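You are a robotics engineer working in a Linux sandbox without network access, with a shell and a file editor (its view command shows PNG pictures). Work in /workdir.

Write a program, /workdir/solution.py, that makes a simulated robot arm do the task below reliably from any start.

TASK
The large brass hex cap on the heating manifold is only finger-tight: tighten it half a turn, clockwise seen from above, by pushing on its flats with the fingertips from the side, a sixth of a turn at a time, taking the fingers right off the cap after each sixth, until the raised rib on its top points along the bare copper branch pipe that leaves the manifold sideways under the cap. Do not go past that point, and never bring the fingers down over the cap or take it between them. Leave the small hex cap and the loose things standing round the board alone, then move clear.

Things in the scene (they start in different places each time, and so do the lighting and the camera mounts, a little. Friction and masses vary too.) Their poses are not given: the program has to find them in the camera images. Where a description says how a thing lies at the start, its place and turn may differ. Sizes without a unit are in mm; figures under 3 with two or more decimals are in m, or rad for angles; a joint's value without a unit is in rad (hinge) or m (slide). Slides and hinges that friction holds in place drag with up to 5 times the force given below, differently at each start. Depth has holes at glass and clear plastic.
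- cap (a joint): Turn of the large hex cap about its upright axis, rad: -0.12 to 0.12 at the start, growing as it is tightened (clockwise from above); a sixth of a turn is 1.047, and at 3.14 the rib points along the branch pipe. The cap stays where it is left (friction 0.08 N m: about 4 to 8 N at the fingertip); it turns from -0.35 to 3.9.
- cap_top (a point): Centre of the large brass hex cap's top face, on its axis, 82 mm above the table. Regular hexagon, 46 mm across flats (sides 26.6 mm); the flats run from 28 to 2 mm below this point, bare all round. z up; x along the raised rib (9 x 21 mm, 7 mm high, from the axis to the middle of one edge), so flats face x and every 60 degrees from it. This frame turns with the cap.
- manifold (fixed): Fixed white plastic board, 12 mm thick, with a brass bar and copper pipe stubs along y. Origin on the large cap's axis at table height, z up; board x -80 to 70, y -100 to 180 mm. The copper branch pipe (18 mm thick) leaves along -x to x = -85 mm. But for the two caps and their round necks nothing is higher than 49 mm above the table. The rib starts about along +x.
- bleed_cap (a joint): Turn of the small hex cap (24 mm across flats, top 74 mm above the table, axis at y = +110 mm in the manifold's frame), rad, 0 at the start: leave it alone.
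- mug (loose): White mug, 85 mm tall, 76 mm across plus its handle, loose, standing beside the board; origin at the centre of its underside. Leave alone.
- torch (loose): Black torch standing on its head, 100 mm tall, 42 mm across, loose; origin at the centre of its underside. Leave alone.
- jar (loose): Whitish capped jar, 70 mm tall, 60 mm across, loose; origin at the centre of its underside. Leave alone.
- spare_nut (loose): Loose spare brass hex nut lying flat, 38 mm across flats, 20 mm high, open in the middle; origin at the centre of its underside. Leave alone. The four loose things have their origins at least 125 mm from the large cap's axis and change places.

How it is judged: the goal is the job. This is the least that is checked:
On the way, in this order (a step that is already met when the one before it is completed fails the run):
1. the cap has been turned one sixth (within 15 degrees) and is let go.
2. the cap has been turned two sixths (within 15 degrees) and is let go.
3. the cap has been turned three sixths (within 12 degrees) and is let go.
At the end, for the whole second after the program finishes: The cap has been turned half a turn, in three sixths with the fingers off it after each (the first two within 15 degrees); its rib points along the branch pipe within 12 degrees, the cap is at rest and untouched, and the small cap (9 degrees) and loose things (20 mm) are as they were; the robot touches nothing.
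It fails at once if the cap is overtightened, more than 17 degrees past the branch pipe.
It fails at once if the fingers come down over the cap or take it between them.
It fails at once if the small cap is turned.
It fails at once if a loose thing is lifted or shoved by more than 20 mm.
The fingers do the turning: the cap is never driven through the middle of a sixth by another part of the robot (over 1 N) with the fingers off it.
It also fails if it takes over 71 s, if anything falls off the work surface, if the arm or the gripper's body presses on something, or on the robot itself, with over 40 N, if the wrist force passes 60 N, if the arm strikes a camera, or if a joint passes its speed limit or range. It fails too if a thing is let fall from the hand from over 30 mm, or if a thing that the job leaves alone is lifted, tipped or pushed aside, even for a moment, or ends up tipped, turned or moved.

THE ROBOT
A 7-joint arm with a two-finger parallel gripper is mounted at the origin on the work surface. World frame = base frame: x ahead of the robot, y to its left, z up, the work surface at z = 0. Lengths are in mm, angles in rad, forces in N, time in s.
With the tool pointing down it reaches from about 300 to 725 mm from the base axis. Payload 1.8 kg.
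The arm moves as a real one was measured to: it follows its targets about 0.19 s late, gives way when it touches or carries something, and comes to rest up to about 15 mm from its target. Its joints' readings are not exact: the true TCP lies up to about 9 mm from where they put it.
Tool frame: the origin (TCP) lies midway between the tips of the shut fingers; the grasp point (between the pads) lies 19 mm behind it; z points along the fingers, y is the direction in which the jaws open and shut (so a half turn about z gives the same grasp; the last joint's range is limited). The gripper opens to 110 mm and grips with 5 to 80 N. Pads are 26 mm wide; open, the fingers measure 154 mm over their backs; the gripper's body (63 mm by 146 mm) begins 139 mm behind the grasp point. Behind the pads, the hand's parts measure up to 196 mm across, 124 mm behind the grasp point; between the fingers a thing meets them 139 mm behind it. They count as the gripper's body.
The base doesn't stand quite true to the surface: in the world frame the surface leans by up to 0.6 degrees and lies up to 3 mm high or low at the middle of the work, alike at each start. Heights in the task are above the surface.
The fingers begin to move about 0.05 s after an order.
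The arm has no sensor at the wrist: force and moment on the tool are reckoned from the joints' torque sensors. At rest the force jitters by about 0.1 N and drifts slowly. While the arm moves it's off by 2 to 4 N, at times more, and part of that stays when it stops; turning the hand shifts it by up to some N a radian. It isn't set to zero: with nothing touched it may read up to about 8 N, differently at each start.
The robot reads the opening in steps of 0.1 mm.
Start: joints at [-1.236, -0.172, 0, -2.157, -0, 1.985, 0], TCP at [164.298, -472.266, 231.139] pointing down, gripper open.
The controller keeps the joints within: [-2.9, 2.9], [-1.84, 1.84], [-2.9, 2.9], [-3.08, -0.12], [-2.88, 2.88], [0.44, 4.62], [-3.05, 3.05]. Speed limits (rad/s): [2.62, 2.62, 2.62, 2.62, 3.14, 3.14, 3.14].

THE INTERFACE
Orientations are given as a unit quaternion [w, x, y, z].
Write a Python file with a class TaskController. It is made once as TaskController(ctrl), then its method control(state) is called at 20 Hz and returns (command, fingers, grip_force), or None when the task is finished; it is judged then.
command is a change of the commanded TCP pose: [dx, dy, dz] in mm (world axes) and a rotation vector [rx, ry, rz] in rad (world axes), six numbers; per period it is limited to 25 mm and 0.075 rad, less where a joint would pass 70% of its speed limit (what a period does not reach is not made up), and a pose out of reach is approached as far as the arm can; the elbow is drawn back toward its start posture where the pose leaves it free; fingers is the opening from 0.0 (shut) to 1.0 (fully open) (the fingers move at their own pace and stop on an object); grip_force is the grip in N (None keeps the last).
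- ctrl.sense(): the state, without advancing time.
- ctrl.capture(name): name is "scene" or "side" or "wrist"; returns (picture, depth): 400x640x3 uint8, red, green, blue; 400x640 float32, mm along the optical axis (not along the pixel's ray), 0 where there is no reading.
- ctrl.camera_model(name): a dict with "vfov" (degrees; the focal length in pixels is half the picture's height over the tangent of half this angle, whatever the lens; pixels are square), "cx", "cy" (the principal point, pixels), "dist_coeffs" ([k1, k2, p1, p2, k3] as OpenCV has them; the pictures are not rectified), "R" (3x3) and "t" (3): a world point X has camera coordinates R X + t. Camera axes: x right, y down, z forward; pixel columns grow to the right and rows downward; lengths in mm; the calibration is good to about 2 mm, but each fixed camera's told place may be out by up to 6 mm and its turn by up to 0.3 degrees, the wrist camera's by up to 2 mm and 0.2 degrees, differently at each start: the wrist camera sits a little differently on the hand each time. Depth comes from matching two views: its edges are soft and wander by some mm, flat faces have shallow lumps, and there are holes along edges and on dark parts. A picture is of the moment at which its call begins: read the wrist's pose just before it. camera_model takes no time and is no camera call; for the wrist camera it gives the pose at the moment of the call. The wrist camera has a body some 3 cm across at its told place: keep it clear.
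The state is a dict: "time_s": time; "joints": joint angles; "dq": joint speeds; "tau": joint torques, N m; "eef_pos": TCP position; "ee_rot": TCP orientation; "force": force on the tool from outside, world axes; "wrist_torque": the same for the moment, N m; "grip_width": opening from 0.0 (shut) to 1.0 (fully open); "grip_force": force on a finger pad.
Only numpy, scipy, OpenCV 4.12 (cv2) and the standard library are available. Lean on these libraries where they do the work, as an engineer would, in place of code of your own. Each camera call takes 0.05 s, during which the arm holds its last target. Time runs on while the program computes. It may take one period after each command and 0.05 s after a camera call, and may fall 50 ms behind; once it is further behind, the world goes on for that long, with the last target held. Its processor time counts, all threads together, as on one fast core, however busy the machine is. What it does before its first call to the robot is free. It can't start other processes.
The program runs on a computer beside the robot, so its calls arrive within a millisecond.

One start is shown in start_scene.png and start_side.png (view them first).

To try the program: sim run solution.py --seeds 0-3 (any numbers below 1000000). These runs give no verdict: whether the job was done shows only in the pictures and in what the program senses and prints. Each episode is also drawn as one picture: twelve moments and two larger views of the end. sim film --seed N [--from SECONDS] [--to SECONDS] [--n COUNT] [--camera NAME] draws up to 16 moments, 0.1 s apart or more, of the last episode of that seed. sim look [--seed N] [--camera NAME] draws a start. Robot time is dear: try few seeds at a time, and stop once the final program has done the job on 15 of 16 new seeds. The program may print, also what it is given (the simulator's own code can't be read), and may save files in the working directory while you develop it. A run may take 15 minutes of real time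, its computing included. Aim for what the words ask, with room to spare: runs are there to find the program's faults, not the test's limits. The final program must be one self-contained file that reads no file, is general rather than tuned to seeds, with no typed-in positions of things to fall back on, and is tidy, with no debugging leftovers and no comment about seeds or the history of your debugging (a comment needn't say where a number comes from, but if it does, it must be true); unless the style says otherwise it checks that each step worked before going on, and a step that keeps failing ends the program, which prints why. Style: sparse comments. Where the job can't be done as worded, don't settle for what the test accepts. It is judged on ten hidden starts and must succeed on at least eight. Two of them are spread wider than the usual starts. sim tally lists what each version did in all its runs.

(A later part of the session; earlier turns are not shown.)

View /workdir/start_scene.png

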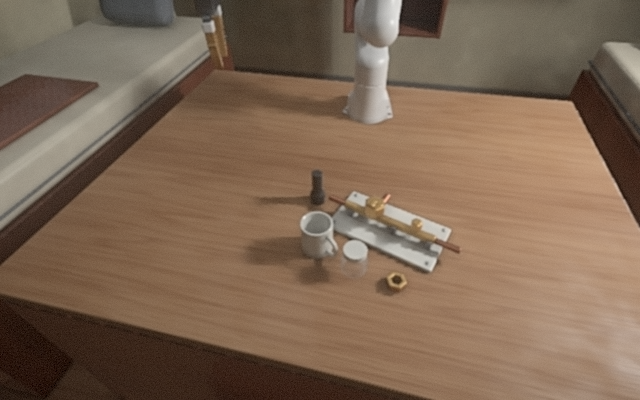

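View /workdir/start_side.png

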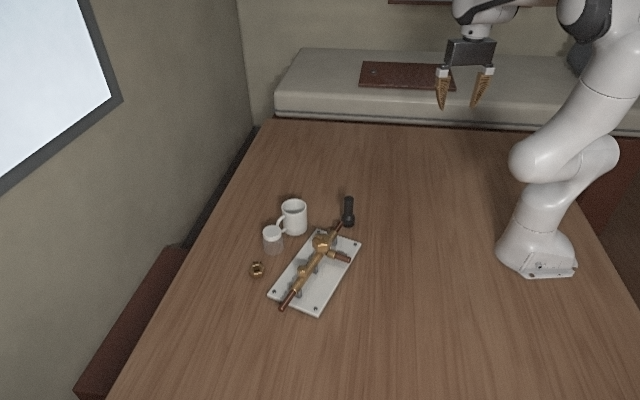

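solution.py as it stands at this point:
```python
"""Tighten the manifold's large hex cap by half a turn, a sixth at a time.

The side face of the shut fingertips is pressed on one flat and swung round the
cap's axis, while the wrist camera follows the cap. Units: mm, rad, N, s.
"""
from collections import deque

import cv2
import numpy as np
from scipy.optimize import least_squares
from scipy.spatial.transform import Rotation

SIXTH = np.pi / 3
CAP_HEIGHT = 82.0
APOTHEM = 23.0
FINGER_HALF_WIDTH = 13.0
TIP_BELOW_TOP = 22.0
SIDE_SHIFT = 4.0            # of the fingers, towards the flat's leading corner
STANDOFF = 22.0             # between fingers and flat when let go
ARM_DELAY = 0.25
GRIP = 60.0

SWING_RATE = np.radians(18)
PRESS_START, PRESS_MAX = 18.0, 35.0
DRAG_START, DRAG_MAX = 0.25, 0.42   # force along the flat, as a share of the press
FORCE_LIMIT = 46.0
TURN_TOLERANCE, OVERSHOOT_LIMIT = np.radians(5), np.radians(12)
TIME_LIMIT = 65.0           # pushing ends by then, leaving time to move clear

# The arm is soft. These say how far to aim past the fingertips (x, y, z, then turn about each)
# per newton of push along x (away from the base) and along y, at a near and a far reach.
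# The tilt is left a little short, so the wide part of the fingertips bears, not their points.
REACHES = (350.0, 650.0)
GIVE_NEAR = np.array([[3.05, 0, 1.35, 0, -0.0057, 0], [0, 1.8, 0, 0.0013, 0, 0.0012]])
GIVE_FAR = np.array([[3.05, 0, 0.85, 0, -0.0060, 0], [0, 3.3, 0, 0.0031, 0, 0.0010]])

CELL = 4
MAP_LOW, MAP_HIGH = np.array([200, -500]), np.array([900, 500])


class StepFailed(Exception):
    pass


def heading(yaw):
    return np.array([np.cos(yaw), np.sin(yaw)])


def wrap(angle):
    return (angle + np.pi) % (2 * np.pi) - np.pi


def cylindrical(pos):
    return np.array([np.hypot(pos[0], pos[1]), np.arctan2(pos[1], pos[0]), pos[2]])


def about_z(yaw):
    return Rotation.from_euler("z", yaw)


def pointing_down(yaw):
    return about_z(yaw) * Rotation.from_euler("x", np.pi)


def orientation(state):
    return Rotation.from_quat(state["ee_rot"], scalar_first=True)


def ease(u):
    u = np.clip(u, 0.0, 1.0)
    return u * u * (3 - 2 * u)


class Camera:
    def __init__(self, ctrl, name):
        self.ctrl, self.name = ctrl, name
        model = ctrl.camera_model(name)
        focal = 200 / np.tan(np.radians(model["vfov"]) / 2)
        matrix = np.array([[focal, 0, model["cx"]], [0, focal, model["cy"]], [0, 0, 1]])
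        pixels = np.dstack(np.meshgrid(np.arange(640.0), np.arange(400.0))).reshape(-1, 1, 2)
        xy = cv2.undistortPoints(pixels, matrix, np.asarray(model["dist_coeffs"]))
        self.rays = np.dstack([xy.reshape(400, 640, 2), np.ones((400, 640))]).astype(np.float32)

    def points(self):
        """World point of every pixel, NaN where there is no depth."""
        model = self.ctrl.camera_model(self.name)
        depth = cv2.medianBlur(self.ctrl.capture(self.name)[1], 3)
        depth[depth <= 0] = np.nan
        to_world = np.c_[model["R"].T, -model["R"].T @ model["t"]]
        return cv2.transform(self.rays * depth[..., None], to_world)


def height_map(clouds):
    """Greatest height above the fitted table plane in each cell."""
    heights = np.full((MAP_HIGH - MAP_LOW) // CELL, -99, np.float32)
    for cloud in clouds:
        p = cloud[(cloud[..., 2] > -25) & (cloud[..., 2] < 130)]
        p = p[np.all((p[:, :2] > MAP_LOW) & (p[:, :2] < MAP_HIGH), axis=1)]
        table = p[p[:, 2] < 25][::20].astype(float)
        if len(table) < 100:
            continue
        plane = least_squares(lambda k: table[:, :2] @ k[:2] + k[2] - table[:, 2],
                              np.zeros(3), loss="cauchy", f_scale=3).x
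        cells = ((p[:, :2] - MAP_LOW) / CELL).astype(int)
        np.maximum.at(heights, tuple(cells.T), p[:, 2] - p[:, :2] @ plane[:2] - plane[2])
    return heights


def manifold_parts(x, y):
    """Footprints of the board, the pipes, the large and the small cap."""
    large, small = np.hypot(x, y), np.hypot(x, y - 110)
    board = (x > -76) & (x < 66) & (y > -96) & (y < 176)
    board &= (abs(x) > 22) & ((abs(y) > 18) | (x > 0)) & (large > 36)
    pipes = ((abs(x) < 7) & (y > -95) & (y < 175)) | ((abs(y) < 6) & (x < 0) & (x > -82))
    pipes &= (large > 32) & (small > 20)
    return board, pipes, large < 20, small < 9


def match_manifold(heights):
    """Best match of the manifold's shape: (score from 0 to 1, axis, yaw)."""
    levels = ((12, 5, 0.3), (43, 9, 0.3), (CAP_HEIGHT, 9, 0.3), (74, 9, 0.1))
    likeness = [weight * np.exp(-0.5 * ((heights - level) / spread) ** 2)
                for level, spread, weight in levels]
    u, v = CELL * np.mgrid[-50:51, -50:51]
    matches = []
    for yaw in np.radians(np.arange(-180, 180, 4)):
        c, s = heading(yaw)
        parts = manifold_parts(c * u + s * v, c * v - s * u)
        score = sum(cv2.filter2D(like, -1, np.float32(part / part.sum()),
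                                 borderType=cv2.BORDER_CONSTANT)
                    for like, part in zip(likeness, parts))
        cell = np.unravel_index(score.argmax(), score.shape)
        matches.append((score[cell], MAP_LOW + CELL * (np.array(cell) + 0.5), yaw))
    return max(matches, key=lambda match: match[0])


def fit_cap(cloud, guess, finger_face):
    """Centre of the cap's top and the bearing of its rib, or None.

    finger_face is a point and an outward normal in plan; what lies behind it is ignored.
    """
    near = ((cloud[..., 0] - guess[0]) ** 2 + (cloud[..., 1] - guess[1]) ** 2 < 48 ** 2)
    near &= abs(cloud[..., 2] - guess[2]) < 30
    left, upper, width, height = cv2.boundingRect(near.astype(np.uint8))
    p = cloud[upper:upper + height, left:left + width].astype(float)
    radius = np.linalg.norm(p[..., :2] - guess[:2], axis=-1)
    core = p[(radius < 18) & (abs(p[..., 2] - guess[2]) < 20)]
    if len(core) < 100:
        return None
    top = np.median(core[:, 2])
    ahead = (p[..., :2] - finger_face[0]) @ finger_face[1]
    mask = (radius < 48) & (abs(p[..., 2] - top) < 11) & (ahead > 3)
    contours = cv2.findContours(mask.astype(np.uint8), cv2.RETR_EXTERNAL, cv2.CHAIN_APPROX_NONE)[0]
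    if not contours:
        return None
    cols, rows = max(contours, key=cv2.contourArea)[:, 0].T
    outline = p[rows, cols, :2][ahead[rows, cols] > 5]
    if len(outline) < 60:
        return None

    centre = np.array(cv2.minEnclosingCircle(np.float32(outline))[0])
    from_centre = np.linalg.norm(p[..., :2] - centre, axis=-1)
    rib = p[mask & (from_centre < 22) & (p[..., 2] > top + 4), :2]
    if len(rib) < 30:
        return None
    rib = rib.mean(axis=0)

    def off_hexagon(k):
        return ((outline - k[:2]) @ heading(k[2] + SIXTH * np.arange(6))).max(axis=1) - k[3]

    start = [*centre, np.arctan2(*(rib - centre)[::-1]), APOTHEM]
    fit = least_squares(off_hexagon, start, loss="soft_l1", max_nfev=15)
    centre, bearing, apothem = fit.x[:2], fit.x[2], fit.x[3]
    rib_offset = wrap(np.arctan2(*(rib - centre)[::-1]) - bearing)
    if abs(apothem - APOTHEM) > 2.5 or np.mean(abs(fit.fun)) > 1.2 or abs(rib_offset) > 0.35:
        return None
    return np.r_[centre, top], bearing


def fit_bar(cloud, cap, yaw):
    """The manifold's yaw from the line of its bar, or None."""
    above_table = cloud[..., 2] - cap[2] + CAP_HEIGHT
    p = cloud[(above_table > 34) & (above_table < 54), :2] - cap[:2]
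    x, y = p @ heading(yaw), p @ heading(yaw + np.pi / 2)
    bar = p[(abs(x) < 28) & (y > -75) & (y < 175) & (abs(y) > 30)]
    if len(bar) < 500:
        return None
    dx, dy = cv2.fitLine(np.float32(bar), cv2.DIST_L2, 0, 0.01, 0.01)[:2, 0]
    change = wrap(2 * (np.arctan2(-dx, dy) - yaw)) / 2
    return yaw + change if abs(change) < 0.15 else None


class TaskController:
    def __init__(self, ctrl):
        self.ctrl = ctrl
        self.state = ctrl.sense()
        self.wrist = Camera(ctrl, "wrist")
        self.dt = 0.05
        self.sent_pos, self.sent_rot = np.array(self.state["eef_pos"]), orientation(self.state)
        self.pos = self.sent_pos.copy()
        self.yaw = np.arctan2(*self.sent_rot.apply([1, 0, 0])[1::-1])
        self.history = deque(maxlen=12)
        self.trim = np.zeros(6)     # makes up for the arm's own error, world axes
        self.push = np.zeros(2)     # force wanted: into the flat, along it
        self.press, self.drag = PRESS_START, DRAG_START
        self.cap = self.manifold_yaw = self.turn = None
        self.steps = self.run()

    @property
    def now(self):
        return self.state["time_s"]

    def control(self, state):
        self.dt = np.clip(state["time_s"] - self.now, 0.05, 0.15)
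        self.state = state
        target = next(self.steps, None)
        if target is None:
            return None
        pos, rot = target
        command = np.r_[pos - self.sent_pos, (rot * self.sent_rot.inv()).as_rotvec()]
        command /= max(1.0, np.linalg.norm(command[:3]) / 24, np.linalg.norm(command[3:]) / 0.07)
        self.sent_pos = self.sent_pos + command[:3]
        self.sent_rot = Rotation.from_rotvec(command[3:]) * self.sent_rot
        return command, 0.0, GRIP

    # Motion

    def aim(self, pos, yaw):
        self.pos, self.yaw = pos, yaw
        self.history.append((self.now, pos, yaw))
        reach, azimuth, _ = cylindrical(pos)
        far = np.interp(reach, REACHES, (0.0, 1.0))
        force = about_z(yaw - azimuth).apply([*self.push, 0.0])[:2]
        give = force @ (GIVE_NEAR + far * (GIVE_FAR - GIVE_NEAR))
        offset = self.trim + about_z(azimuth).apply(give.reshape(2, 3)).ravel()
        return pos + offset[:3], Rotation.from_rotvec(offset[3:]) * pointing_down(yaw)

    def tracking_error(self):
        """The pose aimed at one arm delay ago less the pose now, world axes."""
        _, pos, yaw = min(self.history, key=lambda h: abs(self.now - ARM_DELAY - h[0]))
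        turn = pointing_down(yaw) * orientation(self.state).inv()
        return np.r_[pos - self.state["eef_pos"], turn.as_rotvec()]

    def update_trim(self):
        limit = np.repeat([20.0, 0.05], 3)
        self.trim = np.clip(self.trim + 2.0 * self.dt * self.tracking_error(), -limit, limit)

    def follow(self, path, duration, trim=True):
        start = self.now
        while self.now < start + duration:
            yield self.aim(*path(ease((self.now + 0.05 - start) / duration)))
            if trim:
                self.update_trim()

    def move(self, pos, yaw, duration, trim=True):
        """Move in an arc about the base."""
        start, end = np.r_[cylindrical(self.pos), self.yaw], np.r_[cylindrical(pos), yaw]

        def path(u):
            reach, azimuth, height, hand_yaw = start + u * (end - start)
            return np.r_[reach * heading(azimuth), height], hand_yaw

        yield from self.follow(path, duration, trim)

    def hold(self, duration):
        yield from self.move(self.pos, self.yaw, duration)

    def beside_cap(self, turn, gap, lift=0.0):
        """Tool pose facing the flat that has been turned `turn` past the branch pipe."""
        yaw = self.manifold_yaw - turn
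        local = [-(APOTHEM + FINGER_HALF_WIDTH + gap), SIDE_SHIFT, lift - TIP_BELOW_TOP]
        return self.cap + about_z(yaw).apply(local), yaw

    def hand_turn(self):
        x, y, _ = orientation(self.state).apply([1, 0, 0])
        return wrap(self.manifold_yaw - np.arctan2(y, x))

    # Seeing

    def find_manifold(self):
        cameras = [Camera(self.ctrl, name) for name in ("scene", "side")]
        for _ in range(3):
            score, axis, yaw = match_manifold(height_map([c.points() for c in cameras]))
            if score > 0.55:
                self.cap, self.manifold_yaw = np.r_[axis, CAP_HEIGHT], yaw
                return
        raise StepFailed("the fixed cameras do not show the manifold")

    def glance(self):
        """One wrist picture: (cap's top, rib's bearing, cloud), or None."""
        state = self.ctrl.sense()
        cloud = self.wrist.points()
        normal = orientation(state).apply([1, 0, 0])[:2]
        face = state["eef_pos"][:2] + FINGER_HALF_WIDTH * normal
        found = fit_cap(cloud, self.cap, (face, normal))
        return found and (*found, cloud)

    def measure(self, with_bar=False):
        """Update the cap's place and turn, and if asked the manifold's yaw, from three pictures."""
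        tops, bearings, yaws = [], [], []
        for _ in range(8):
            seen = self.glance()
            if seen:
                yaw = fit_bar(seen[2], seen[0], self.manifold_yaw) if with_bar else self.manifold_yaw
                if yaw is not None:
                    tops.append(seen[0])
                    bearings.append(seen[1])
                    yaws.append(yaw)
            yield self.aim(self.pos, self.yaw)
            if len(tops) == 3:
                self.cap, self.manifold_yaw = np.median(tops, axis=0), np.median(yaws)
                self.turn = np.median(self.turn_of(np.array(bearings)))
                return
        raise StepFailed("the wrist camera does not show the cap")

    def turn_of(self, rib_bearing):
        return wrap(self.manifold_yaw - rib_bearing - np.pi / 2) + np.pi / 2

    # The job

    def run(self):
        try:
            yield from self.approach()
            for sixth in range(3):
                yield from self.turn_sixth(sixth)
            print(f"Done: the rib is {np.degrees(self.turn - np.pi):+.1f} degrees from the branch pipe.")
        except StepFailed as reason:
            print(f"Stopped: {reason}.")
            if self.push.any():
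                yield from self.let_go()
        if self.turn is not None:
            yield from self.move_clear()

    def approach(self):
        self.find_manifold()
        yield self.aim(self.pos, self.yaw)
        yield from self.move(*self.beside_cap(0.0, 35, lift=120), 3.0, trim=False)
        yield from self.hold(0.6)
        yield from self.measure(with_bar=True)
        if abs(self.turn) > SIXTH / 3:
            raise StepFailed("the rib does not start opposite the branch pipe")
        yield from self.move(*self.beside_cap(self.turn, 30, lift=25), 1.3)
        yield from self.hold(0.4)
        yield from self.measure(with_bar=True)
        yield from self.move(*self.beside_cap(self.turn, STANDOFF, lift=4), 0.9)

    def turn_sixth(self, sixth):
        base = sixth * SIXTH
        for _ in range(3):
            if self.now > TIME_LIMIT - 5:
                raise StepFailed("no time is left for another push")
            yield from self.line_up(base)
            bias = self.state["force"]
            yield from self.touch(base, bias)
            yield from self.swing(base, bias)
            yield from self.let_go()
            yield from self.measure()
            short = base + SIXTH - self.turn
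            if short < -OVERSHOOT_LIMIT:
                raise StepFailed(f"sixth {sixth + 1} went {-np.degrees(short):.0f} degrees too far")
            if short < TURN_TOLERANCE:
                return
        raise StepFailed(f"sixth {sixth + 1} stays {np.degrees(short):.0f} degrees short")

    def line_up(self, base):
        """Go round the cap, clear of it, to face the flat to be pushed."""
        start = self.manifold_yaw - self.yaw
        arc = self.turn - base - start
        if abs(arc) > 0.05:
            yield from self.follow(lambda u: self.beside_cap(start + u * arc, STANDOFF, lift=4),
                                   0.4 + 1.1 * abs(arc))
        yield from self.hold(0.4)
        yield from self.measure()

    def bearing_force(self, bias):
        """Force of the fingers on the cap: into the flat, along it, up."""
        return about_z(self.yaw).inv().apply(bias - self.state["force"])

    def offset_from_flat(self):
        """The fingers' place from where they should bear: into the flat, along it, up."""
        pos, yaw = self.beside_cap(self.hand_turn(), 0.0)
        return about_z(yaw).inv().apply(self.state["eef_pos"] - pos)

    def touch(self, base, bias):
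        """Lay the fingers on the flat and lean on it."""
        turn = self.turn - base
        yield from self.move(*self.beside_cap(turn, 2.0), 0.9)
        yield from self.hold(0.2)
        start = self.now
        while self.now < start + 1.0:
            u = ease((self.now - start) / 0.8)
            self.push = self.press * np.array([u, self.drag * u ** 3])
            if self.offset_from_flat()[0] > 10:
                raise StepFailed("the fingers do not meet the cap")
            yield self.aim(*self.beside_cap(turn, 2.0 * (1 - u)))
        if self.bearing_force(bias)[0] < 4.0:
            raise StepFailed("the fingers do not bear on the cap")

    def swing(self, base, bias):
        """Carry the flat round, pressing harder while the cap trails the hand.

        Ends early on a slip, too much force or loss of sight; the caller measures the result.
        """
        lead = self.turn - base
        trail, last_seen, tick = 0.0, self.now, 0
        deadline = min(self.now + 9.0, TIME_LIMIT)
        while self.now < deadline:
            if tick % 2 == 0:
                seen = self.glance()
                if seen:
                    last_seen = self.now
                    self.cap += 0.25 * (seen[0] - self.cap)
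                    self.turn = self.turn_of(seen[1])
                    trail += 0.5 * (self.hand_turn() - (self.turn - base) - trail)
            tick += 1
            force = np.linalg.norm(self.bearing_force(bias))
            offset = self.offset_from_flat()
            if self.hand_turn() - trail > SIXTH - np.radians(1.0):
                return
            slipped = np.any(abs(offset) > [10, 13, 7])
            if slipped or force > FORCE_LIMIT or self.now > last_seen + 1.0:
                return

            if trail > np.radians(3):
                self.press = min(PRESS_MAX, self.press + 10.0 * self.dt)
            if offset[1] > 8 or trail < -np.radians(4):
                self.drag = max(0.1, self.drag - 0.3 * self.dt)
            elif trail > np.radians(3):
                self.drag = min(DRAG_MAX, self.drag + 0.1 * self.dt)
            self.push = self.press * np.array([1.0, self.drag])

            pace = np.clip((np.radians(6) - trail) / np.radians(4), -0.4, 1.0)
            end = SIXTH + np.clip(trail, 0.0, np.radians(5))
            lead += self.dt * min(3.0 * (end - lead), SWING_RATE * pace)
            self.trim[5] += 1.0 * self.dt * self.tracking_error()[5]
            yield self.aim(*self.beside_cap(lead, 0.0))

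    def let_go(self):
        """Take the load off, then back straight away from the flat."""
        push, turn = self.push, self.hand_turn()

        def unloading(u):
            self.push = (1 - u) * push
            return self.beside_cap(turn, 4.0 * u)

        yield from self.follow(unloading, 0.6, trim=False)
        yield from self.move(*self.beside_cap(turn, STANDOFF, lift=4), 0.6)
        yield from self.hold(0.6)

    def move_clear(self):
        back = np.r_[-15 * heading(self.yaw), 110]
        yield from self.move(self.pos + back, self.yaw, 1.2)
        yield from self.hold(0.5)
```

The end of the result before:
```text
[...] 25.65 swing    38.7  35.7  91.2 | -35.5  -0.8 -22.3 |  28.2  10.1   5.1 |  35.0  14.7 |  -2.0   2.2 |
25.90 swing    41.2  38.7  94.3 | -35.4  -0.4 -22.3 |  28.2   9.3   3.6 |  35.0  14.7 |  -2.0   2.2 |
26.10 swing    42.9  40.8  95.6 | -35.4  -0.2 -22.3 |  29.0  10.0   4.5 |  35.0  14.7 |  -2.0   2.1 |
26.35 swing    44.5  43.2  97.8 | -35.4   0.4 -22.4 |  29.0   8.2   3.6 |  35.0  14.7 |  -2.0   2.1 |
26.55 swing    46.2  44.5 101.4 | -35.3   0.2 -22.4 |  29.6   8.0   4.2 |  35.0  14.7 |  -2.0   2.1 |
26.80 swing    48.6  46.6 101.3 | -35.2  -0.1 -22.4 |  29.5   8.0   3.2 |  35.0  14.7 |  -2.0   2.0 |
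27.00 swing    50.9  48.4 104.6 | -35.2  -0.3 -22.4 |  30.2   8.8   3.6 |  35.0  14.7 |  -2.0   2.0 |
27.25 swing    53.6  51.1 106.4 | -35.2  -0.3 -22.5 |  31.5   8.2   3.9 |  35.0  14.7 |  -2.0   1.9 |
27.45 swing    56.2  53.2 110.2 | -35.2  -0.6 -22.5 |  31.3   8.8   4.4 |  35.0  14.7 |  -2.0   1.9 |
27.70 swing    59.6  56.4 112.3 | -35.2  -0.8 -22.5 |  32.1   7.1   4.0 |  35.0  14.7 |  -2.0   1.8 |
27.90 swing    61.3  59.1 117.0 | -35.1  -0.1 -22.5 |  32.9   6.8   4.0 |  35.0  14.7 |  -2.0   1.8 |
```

```bash
cd /workdir; (cat solution.py dev/tail.py; echo "PRESS_MAX=27.0") > dev/t1.py;  (cat solution.py dev/tail.py; echo "PRESS_MAX=27.0; SIDE_SHIFT=7.0") > dev/t2.py; sim run dev/t1.py --seeds 20 | grep -v drawn; sim run dev/t2.py --seeds 20 | grep -v drawn
```

```text
seed 20: ran (42.63 s, 0.83 s of it while the program computed)
  peaks (forces smoothed over 0.04 s; joint_speed as a share of its limit): {'wrist_N': 30.82, 'joint_speed': 0.36}
  printed:
      score 0.83
      t 4.9  turn 0.3 cap [545.8 -26.7  89.7] yaw 1.6
      t 6.9  turn 0.4 cap [545.7 -23.3  89.7] yaw 1.8
      swing 5.1s Fmax [30. 12.  2.] side -1.0..5.2 z -24.0..-23.3 trail -0.9..11.3 load [27. 11.]
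      t 18.0 let_go turn 59.2 cap [545.9 -21.4  90.3] yaw 1.8
      swing 3.8s Fmax [30. 15.  3.] side -0.6..7.3 z -23.3..-22.5 trail -0.7..5.6 load [27. 11.]
      t 28.3 let_go turn 119.0 cap [545.7 -21.3  90.3] yaw 1.8
      swing 4.8s Fmax [29. 13.  4.] side -2.3..5.0 z -23.5..-22.5 trail -0.3..8.5 load [27. 11.]
      t 39.6 let_go turn 179.7 cap [545.7 -21.1  90.3] yaw 1.8
    Done: the rib is -0.3 degrees from the branch pipe.
      missed 0 of 118
1 run
seed 20: ran (40.63 s, 0.88 s of it while the program computed)
  peaks (forces smoothed over 0.04 s; joint_speed as a share of its limit): {'wrist_N': 30.07, 'joint_speed': 0.36}
  printed:
      score 0.83
      t 5.0  turn 1.4 cap [545.8 -26.6  89.8] yaw 1.6
      t 7.0  turn 0.2 cap [546.  -23.5  89.7] yaw 1.8
      swing 4.8s Fmax [30. 11.  1.] side 2.5..9.6 z -24.0..-23.3 trail -2.1..11.6 load [27. 10.]
      t 17.6 let_go turn 58.9 cap [545.9 -21.2  90.3] yaw 1.8
      swing 3.6s Fmax [30. 13.  3.] side 1.5..6.4 z -23.0..-22.4 trail -2.8..4.3 load [27. 10.]
      t 27.6 let_go turn 118.8 cap [545.5 -21.2  90.3] yaw 1.8
      swing 3.5s Fmax [28. 13.  2.] side 1.3..5.1 z -23.3..-22.5 trail -1.9..4.7 load [27. 10.]
      t 37.6 let_go turn 179.5 cap [545.6 -21.3  90.3] yaw 1.8
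    Done: the rib is -0.5 degrees from the branch pipe.
      missed 0 of 104
1 run
```

```bash
cd /workdir; sed -i 's/SIDE_SHIFT = 4.0/SIDE_SHIFT = 5.0/; s/18.0, 35.0/18.0, 33.0/; s/trail > np.radians(3)/trail > np.radians(3.5)/; s/(np.radians(6) - trail)/(np.radians(6.5) - trail)/' solution.py; sed -n '1,48p;178,420p' solution.py; sim run solution.py --seeds 100-107 | grep -v drawn
```

```text
"""Tighten the manifold's large hex cap by half a turn, a sixth at a time.

The side face of the shut fingertips is pressed on one flat and swung round the
cap's axis, while the wrist camera follows the cap. Units: mm, rad, N, s.
"""
from collections import deque

import cv2
import numpy as np
from scipy.optimize import least_squares
from scipy.spatial.transform import Rotation

SIXTH = np.pi / 3
CAP_HEIGHT = 82.0
APOTHEM = 23.0
FINGER_HALF_WIDTH = 13.0
TIP_BELOW_TOP = 22.0
SIDE_SHIFT = 5.0            # of the fingers, towards the flat's leading corner
STANDOFF = 22.0             # between fingers and flat when let go
ARM_DELAY = 0.25
GRIP = 60.0

SWING_RATE = np.radians(18)
PRESS_START, PRESS_MAX = 18.0, 33.0
DRAG_START, DRAG_MAX = 0.25, 0.42   # force along the flat, as a share of the press
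FORCE_LIMIT = 46.0
TURN_TOLERANCE, OVERSHOOT_LIMIT = np.radians(5), np.radians(12)
TIME_LIMIT = 65.0           # pushing ends by then, leaving time to move clear

# The arm is soft. These say how far to aim past the fingertips (x, y, z, then turn about each)
# per newton of push along x (away from the base) and along y, at a near and a far reach.
# The tilt is left a little short, so the wide part of the fingertips bears, not their points.
REACHES = (350.0, 650.0)
GIVE_NEAR = np.array([[3.05, 0, 1.35, 0, -0.0057, 0], [0, 1.8, 0, 0.0013, 0, 0.0012]])
GIVE_FAR = np.array([[3.05, 0, 0.85, 0, -0.0060, 0], [0, 3.3, 0, 0.0031, 0, 0.0010]])

CELL = 4
MAP_LOW, MAP_HIGH = np.array([200, -500]), np.array([900, 500])


class StepFailed(Exception):
    pass


def heading(yaw):
    return np.array([np.cos(yaw), np.sin(yaw)])




def fit_bar(cloud, cap, yaw):
    """The manifold's yaw from the line of its bar, or None."""
    above_table = cloud[..., 2] - cap[2] + CAP_HEIGHT
    p = cloud[(above_table > 34) & (above_table < 54), :2] - cap[:2]
    x, y = p @ heading(yaw), p @ heading(yaw + np.pi / 2)
    bar = p[(abs(x) < 28) & (y > -75) & (y < 175) & (abs(y) > 30)]
    if len(bar) < 500:
        return None
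    dx, dy = cv2.fitLine(np.float32(bar), cv2.DIST_L2, 0, 0.01, 0.01)[:2, 0]
    change = wrap(2 * (np.arctan2(-dx, dy) - yaw)) / 2
    return yaw + change if abs(change) < 0.15 else None


class TaskController:
    def __init__(self, ctrl):
        self.ctrl = ctrl
        self.state = ctrl.sense()
        self.wrist = Camera(ctrl, "wrist")
        self.dt = 0.05
        self.sent_pos, self.sent_rot = np.array(self.state["eef_pos"]), orientation(self.state)
        self.pos = self.sent_pos.copy()
        self.yaw = np.arctan2(*self.sent_rot.apply([1, 0, 0])[1::-1])
        self.history = deque(maxlen=12)
        self.trim = np.zeros(6)     # makes up for the arm's own error, world axes
        self.push = np.zeros(2)     # force wanted: into the flat, along it
        self.press, self.drag = PRESS_START, DRAG_START
        self.cap = self.manifold_yaw = self.turn = None
        self.steps = self.run()

    @property
    def now(self):
        return self.state["time_s"]

    def control(self, state):
        self.dt = np.clip(state["time_s"] - self.now, 0.05, 0.15)
        self.state = state
        target = next(self.steps, None)
        if target is None:
            return None
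        pos, rot = target
        command = np.r_[pos - self.sent_pos, (rot * self.sent_rot.inv()).as_rotvec()]
        command /= max(1.0, np.linalg.norm(command[:3]) / 24, np.linalg.norm(command[3:]) / 0.07)
        self.sent_pos = self.sent_pos + command[:3]
        self.sent_rot = Rotation.from_rotvec(command[3:]) * self.sent_rot
        return command, 0.0, GRIP

    # Motion

    def aim(self, pos, yaw):
        self.pos, self.yaw = pos, yaw
        self.history.append((self.now, pos, yaw))
        reach, azimuth, _ = cylindrical(pos)
        far = np.interp(reach, REACHES, (0.0, 1.0))
        force = about_z(yaw - azimuth).apply([*self.push, 0.0])[:2]
        give = force @ (GIVE_NEAR + far * (GIVE_FAR - GIVE_NEAR))
        offset = self.trim + about_z(azimuth).apply(give.reshape(2, 3)).ravel()
        return pos + offset[:3], Rotation.from_rotvec(offset[3:]) * pointing_down(yaw)

    def tracking_error(self):
        """The pose aimed at one arm delay ago less the pose now, world axes."""
        _, pos, yaw = min(self.history, key=lambda h: abs(self.now - ARM_DELAY - h[0]))
        turn = pointing_down(yaw) * orientation(self.state).inv()
        return np.r_[pos - self.state["eef_pos"], turn.as_rotvec()]

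    def update_trim(self):
        limit = np.repeat([20.0, 0.05], 3)
        self.trim = np.clip(self.trim + 2.0 * self.dt * self.tracking_error(), -limit, limit)

    def follow(self, path, duration, trim=True):
        start = self.now
        while self.now < start + duration:
            yield self.aim(*path(ease((self.now + 0.05 - start) / duration)))
            if trim:
                self.update_trim()

    def move(self, pos, yaw, duration, trim=True):
        """Move in an arc about the base."""
        start, end = np.r_[cylindrical(self.pos), self.yaw], np.r_[cylindrical(pos), yaw]

        def path(u):
            reach, azimuth, height, hand_yaw = start + u * (end - start)
            return np.r_[reach * heading(azimuth), height], hand_yaw

        yield from self.follow(path, duration, trim)

    def hold(self, duration):
        yield from self.move(self.pos, self.yaw, duration)

    def beside_cap(self, turn, gap, lift=0.0):
        """Tool pose facing the flat that has been turned `turn` past the branch pipe."""
        yaw = self.manifold_yaw - turn
        local = [-(APOTHEM + FINGER_HALF_WIDTH + gap), SIDE_SHIFT, lift - TIP_BELOW_TOP]
        return self.cap + about_z(yaw).apply(local), yaw

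    def hand_turn(self):
        x, y, _ = orientation(self.state).apply([1, 0, 0])
        return wrap(self.manifold_yaw - np.arctan2(y, x))

    # Seeing

    def find_manifold(self):
        cameras = [Camera(self.ctrl, name) for name in ("scene", "side")]
        for _ in range(3):
            score, axis, yaw = match_manifold(height_map([c.points() for c in cameras]))
            if score > 0.55:
                self.cap, self.manifold_yaw = np.r_[axis, CAP_HEIGHT], yaw
                return
        raise StepFailed("the fixed cameras do not show the manifold")

    def glance(self):
        """One wrist picture: (cap's top, rib's bearing, cloud), or None."""
        state = self.ctrl.sense()
        cloud = self.wrist.points()
        normal = orientation(state).apply([1, 0, 0])[:2]
        face = state["eef_pos"][:2] + FINGER_HALF_WIDTH * normal
        found = fit_cap(cloud, self.cap, (face, normal))
        return found and (*found, cloud)

    def measure(self, with_bar=False):
        """Update the cap's place and turn, and if asked the manifold's yaw, from three pictures."""
        tops, bearings, yaws = [], [], []
        for _ in range(8):
            seen = self.glance()
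            if seen:
                yaw = fit_bar(seen[2], seen[0], self.manifold_yaw) if with_bar else self.manifold_yaw
                if yaw is not None:
                    tops.append(seen[0])
                    bearings.append(seen[1])
                    yaws.append(yaw)
            yield self.aim(self.pos, self.yaw)
            if len(tops) == 3:
                self.cap, self.manifold_yaw = np.median(tops, axis=0), np.median(yaws)
                self.turn = np.median(self.turn_of(np.array(bearings)))
                return
        raise StepFailed("the wrist camera does not show the cap")

    def turn_of(self, rib_bearing):
        return wrap(self.manifold_yaw - rib_bearing - np.pi / 2) + np.pi / 2

    # The job

    def run(self):
        try:
            yield from self.approach()
            for sixth in range(3):
                yield from self.turn_sixth(sixth)
            print(f"Done: the rib is {np.degrees(self.turn - np.pi):+.1f} degrees from the branch pipe.")
        except StepFailed as reason:
            print(f"Stopped: {reason}.")
            if self.push.any():
                yield from self.let_go()
        if self.turn is not None:
            yield from self.move_clear()

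    def approach(self):
        self.find_manifold()
        yield self.aim(self.pos, self.yaw)
        yield from self.move(*self.beside_cap(0.0, 35, lift=120), 3.0, trim=False)
        yield from self.hold(0.6)
        yield from self.measure(with_bar=True)
        if abs(self.turn) > SIXTH / 3:
            raise StepFailed("the rib does not start opposite the branch pipe")
        yield from self.move(*self.beside_cap(self.turn, 30, lift=25), 1.3)
        yield from self.hold(0.4)
        yield from self.measure(with_bar=True)
        yield from self.move(*self.beside_cap(self.turn, STANDOFF, lift=4), 0.9)

    def turn_sixth(self, sixth):
        base = sixth * SIXTH
        for _ in range(3):
            if self.now > TIME_LIMIT - 5:
                raise StepFailed("no time is left for another push")
            yield from self.line_up(base)
            bias = self.state["force"]
            yield from self.touch(base, bias)
            yield from self.swing(base, bias)
            yield from self.let_go()
            yield from self.measure()
            short = base + SIXTH - self.turn
            if short < -OVERSHOOT_LIMIT:
                raise StepFailed(f"sixth {sixth + 1} went {-np.degrees(short):.0f} degrees too far")
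            if short < TURN_TOLERANCE:
                return
        raise StepFailed(f"sixth {sixth + 1} stays {np.degrees(short):.0f} degrees short")

    def line_up(self, base):
        """Go round the cap, clear of it, to face the flat to be pushed."""
        start = self.manifold_yaw - self.yaw
        arc = self.turn - base - start
        if abs(arc) > 0.05:
            yield from self.follow(lambda u: self.beside_cap(start + u * arc, STANDOFF, lift=4),
                                   0.4 + 1.1 * abs(arc))
        yield from self.hold(0.4)
        yield from self.measure()

    def bearing_force(self, bias):
        """Force of the fingers on the cap: into the flat, along it, up."""
        return about_z(self.yaw).inv().apply(bias - self.state["force"])

    def offset_from_flat(self):
        """The fingers' place from where they should bear: into the flat, along it, up."""
        pos, yaw = self.beside_cap(self.hand_turn(), 0.0)
        return about_z(yaw).inv().apply(self.state["eef_pos"] - pos)

    def touch(self, base, bias):
        """Lay the fingers on the flat and lean on it."""
        turn = self.turn - base
        yield from self.move(*self.beside_cap(turn, 2.0), 0.9)
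        yield from self.hold(0.2)
        start = self.now
        while self.now < start + 1.0:
            u = ease((self.now - start) / 0.8)
            self.push = self.press * np.array([u, self.drag * u ** 3])
            if self.offset_from_flat()[0] > 10:
                raise StepFailed("the fingers do not meet the cap")
            yield self.aim(*self.beside_cap(turn, 2.0 * (1 - u)))
        if self.bearing_force(bias)[0] < 4.0:
            raise StepFailed("the fingers do not bear on the cap")

    def swing(self, base, bias):
        """Carry the flat round, pressing harder while the cap trails the hand.

        Ends early on a slip, too much force or loss of sight; the caller measures the result.
        """
        lead = self.turn - base
        trail, last_seen, tick = 0.0, self.now, 0
        deadline = min(self.now + 9.0, TIME_LIMIT)
        while self.now < deadline:
            if tick % 2 == 0:
                seen = self.glance()
                if seen:
                    last_seen = self.now
                    self.cap += 0.25 * (seen[0] - self.cap)
                    self.turn = self.turn_of(seen[1])
                    trail += 0.5 * (self.hand_turn() - (self.turn - base) - trail)
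            tick += 1
            force = np.linalg.norm(self.bearing_force(bias))
            offset = self.offset_from_flat()
            if self.hand_turn() - trail > SIXTH - np.radians(1.0):
                return
            slipped = np.any(abs(offset) > [10, 13, 7])
seed 100: ran (38.4 s, 0.95 s of it while the program computed)
  peaks (forces smoothed over 0.04 s; joint_speed as a share of its limit): {'wrist_N': 21.05, 'joint_speed': 0.35}
  printed:
    Done: the rib is +0.1 degrees from the branch pipe.
seed 101: ran (40.04 s, 0.89 s of it while the program computed)
  peaks (forces smoothed over 0.04 s; joint_speed as a share of its limit): {'wrist_N': 29.91, 'joint_speed': 0.35}
  printed:
    Done: the rib is -0.4 degrees from the branch pipe.
seed 102: ran (39.26 s, 0.86 s of it while the program computed)
  peaks (forces smoothed over 0.04 s; joint_speed as a share of its limit): {'wrist_N': 21.63, 'joint_speed': 0.35}
  printed:
    Done: the rib is -0.3 degrees from the branch pipe.
seed 103: ran (39.77 s, 0.92 s of it while the program computed)
  peaks (forces smoothed over 0.04 s; joint_speed as a share of its limit): {'wrist_N': 20.2, 'joint_speed': 0.34}
  printed:
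    Done: the rib is -0.4 degrees from the branch pipe.
seed 104: ran (40.61 s, 0.86 s of it while the program computed)
  peaks (forces smoothed over 0.04 s; joint_speed as a share of its limit): {'wrist_N': 33.15, 'joint_speed': 0.34}
  printed:
    Done: the rib is -0.1 degrees from the branch pipe.
seed 105: ran (41.03 s, 0.92 s of it while the program computed)
  peaks (forces smoothed over 0.04 s; joint_speed as a share of its limit): {'wrist_N': 34.36, 'joint_speed': 0.35}
  printed:
    Done: the rib is -0.5 degrees from the branch pipe.
seed 106: ran (41.79 s, 1.04 s of it while the program computed)
  peaks (forces smoothed over 0.04 s; joint_speed as a share of its limit): {'wrist_N': 35.37, 'joint_speed': 0.35}
  printed:
    Done: the rib is +0.3 degrees from the branch pipe.
seed 107: ran (40.27 s, 0.82 s of it while the program computed)
  peaks (forces smoothed over 0.04 s; joint_speed as a share of its limit): {'wrist_N': 27.39, 'joint_speed': 0.35}
  printed:
    Done: the rib is -1.4 degrees from the branch pipe.
8 run
```

```bash
cd /workdir; sim run solution.py --seeds 108-115 | grep -v -e drawn -e printed; python3 - <<'E'
import cv2,glob,numpy as np
T=[]
for s in range(100,116):
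    im=cv2.imread(sorted(glob.glob(f'pics/film_*_{s}.png'))[-1])
    w=cv2.resize(im[675:1035,80:480],(400,360))
    a=cv2.resize(im[60:190,50:250],(200,130)); b=cv2.resize(im[510:640,950:1150],(200,130))
    t=np.vstack([w,np.hstack([a,b])]); cv2.putText(t,str(s),(5,25),0,.8,(0,255,255),2); T.append(t)
for k in (0,1): cv2.imwrite(f'dev/end{k}.png',np.vstack([np.hstack(T[8*k+4*r:8*k+4*r+4]) for r in range(2)]))
E
sim tally
```

View /workdir/dev/end0.png

View /workdir/dev/end1.png

```text
seed 108: ran (40.14 s, 0.89 s of it while the program computed)
  peaks (forces smoothed over 0.04 s; joint_speed as a share of its limit): {'wrist_N': 20.72, 'joint_speed': 0.34}
    Done: the rib is +0.3 degrees from the branch pipe.
seed 109: ran (39.28 s, 0.82 s of it while the program computed)
  peaks (forces smoothed over 0.04 s; joint_speed as a share of its limit): {'wrist_N': 22.77, 'joint_speed': 0.35}
    Done: the rib is +0.1 degrees from the branch pipe.
seed 110: ran (40.36 s, 0.86 s of it while the program computed)
  peaks (forces smoothed over 0.04 s; joint_speed as a share of its limit): {'wrist_N': 30.25, 'joint_speed': 0.34}
    Done: the rib is -1.9 degrees from the branch pipe.
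seed 111: ran (40.76 s, 0.96 s of it while the program computed)
  peaks (forces smoothed over 0.04 s; joint_speed as a share of its limit): {'wrist_N': 29.48, 'joint_speed': 0.36}
    Done: the rib is +1.2 degrees from the branch pipe.
seed 112: ran (40.23 s, 0.83 s of it while the program computed)
  peaks (forces smoothed over 0.04 s; joint_speed as a share of its limit): {'wrist_N': 21.56, 'joint_speed': 0.33}
    Done: the rib is -0.4 degrees from the branch pipe.
seed 113: ran (41.5 s, 0.9 s of it while the program computed)
  peaks (forces smoothed over 0.04 s; joint_speed as a share of its limit): {'wrist_N': 34.58, 'joint_speed': 0.35}
    Done: the rib is +1.8 degrees from the branch pipe.
seed 114: ran (41.15 s, 0.9 s of it while the program computed)
  peaks (forces smoothed over 0.04 s; joint_speed as a share of its limit): {'wrist_N': 32.2, 'joint_speed': 0.36}
    Done: the rib is -0.4 degrees from the branch pipe.
seed 115: ran (38.61 s, 0.96 s of it while the program computed)
  peaks (forces smoothed over 0.04 s; joint_speed as a share of its limit): {'wrist_N': 21.33, 'joint_speed': 0.35}
    Done: the rib is -0.3 degrees from the branch pipe.
8 run
version 1, dev/grab.py: 6 runs, on seeds 0-5; peak wrist force 0 N, highest fall 0 mm, largest shift of a thing to be left alone 0 mm
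version 2, dev/e1.py: 1 runs, on seeds 0; peak wrist force 1 N, highest fall 0 mm, largest shift of a thing to be left alone 0 mm
version 3, dev/t.py: 1 runs, on seeds 0; peak wrist force 24 N, highest fall 0 mm, largest shift of a thing to be left alone 0 mm
version 4, dev/t.py: 3 runs, on seeds 0-2; peak wrist force 37 N, highest fall 0 mm, largest shift of a thing to be left alone 0 mm
version 5, dev/t.py: 3 runs, on seeds 3-5; peak wrist force 35 N, highest fall 0 mm, largest shift of a thing to be left alone 0 mm
version 6, dev/t.py: 3 runs, on seeds 1,4-5; peak wrist force 34 N, highest fall 0 mm, largest shift of a thing to be left alone 0 mm
version 7, dev/t.py: 4 runs, on seeds 10-13; peak wrist force 33 N, highest fall 0 mm, largest shift of a thing to be left alone 0 mm
version 8, dev/t.py: 4 runs, on seeds 5,10,20-21; peak wrist force 34 N, highest fall 0 mm, largest shift of a thing to be left alone 0 mm
version 9, dev/t1.py: 1 runs, on seeds 20; peak wrist force 31 N, highest fall 0 mm, largest shift of a thing to be left alone 0 mm
version 10, dev/t2.py: 1 runs, on seeds 20; peak wrist force 30 N, highest fall 0 mm, largest shift of a thing to be left alone 0 mm
version 11, solution.py as it stands: 16 runs, on seeds 100-115; peak wrist force 35 N, highest fall 0 mm, largest shift of a thing to be left alone 0 mm
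```

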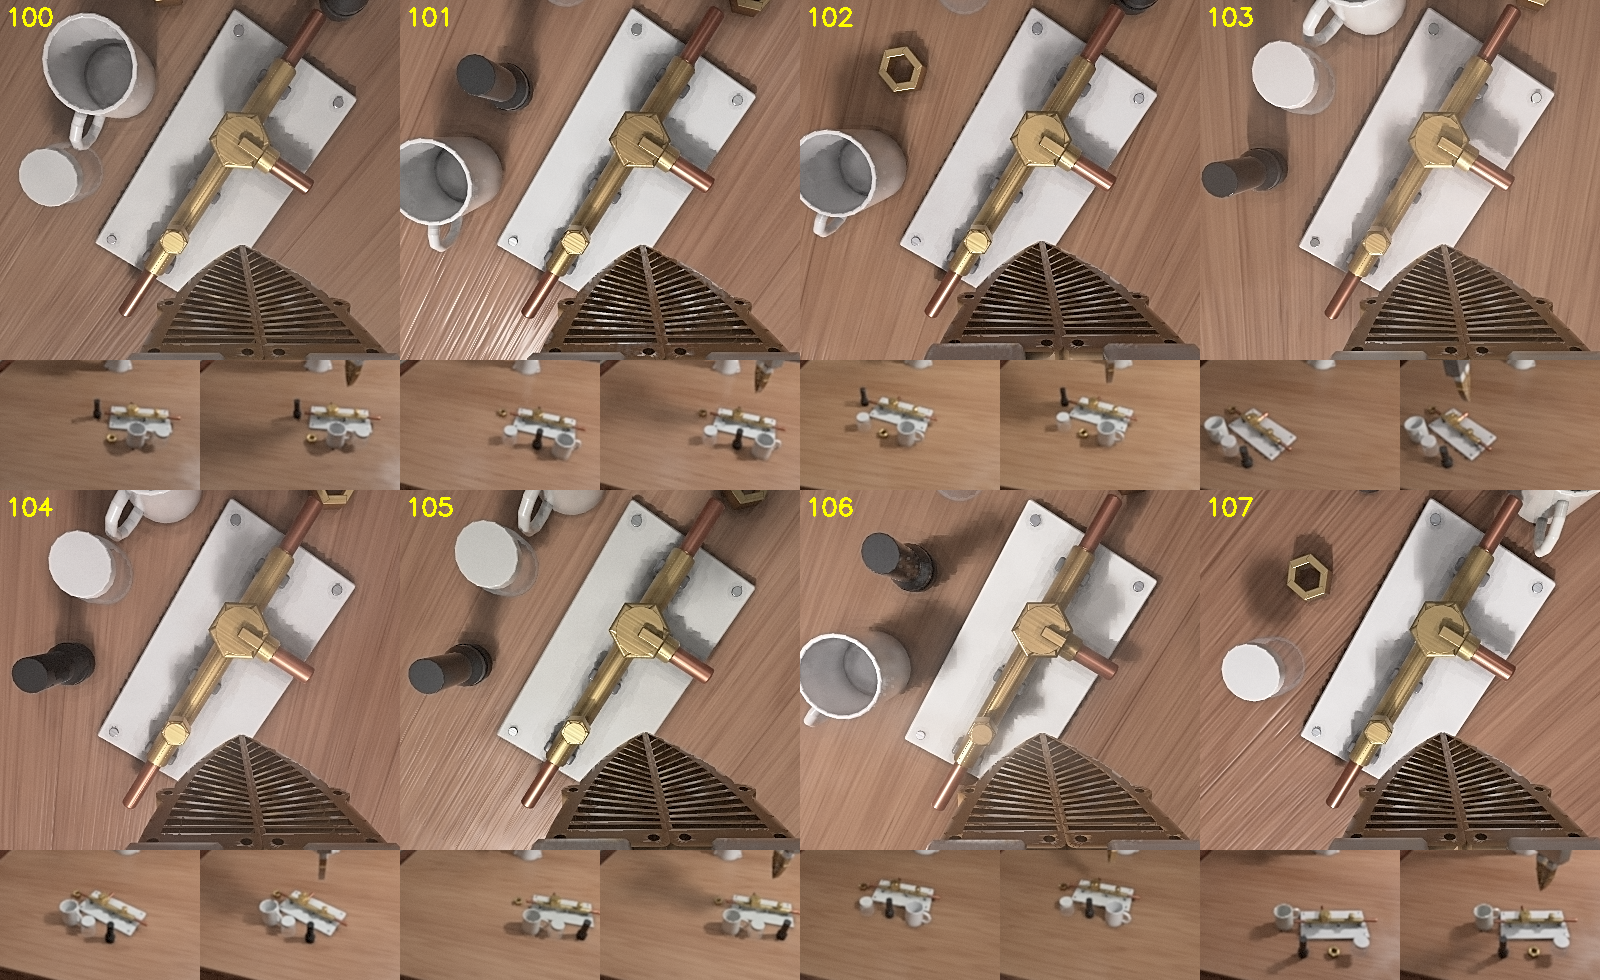

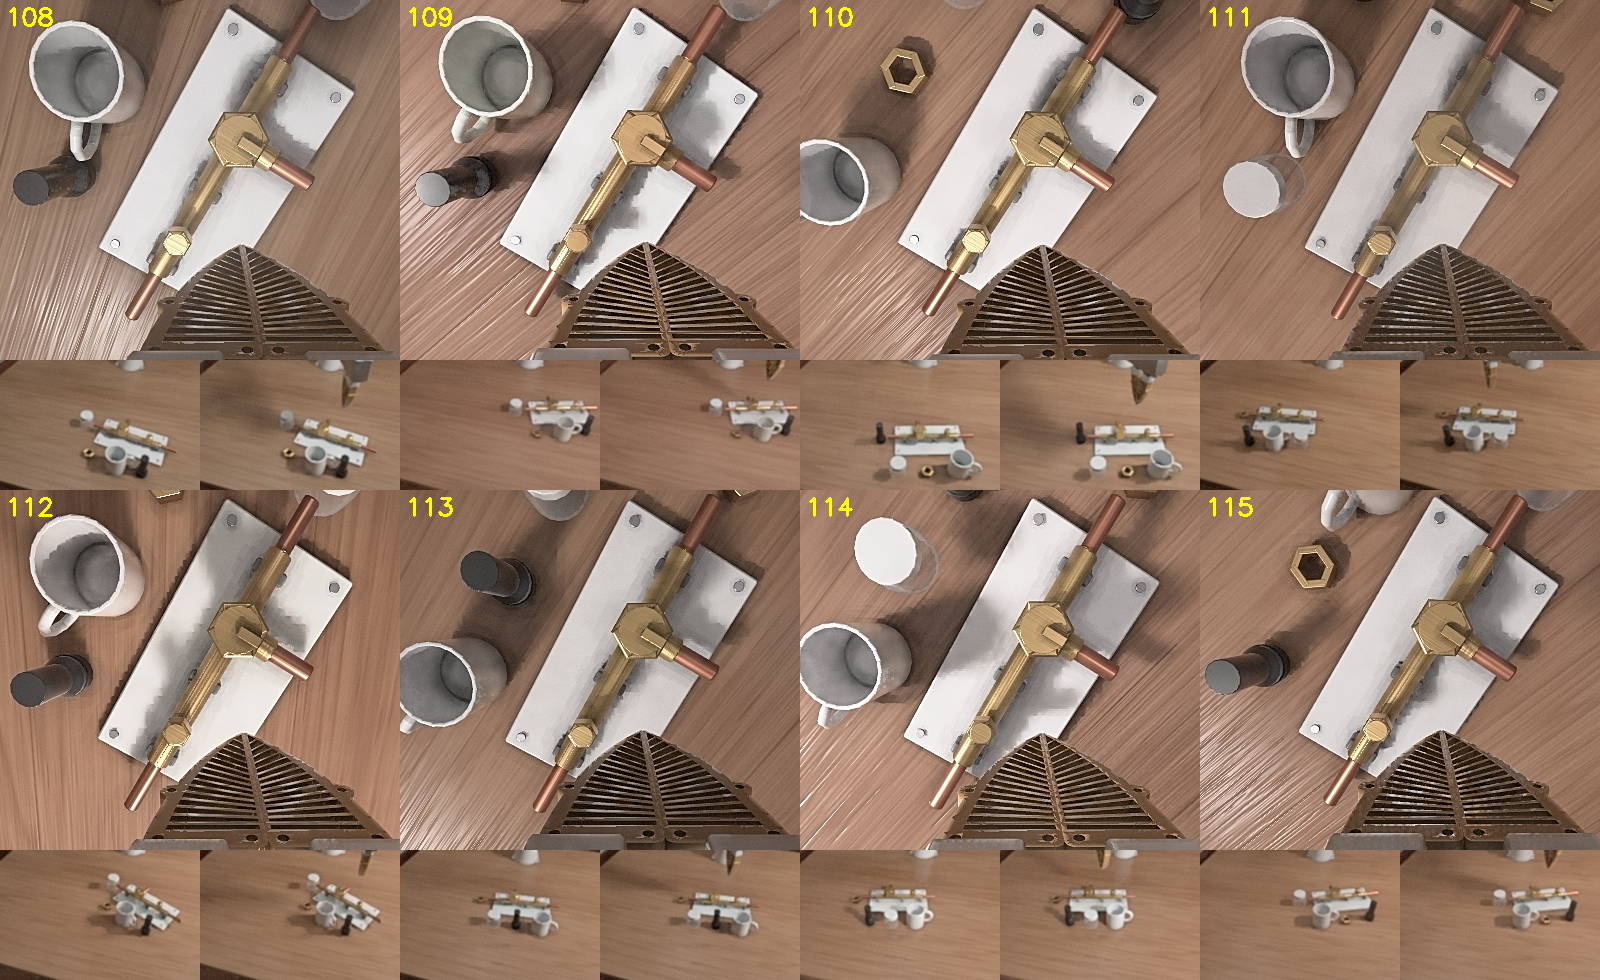

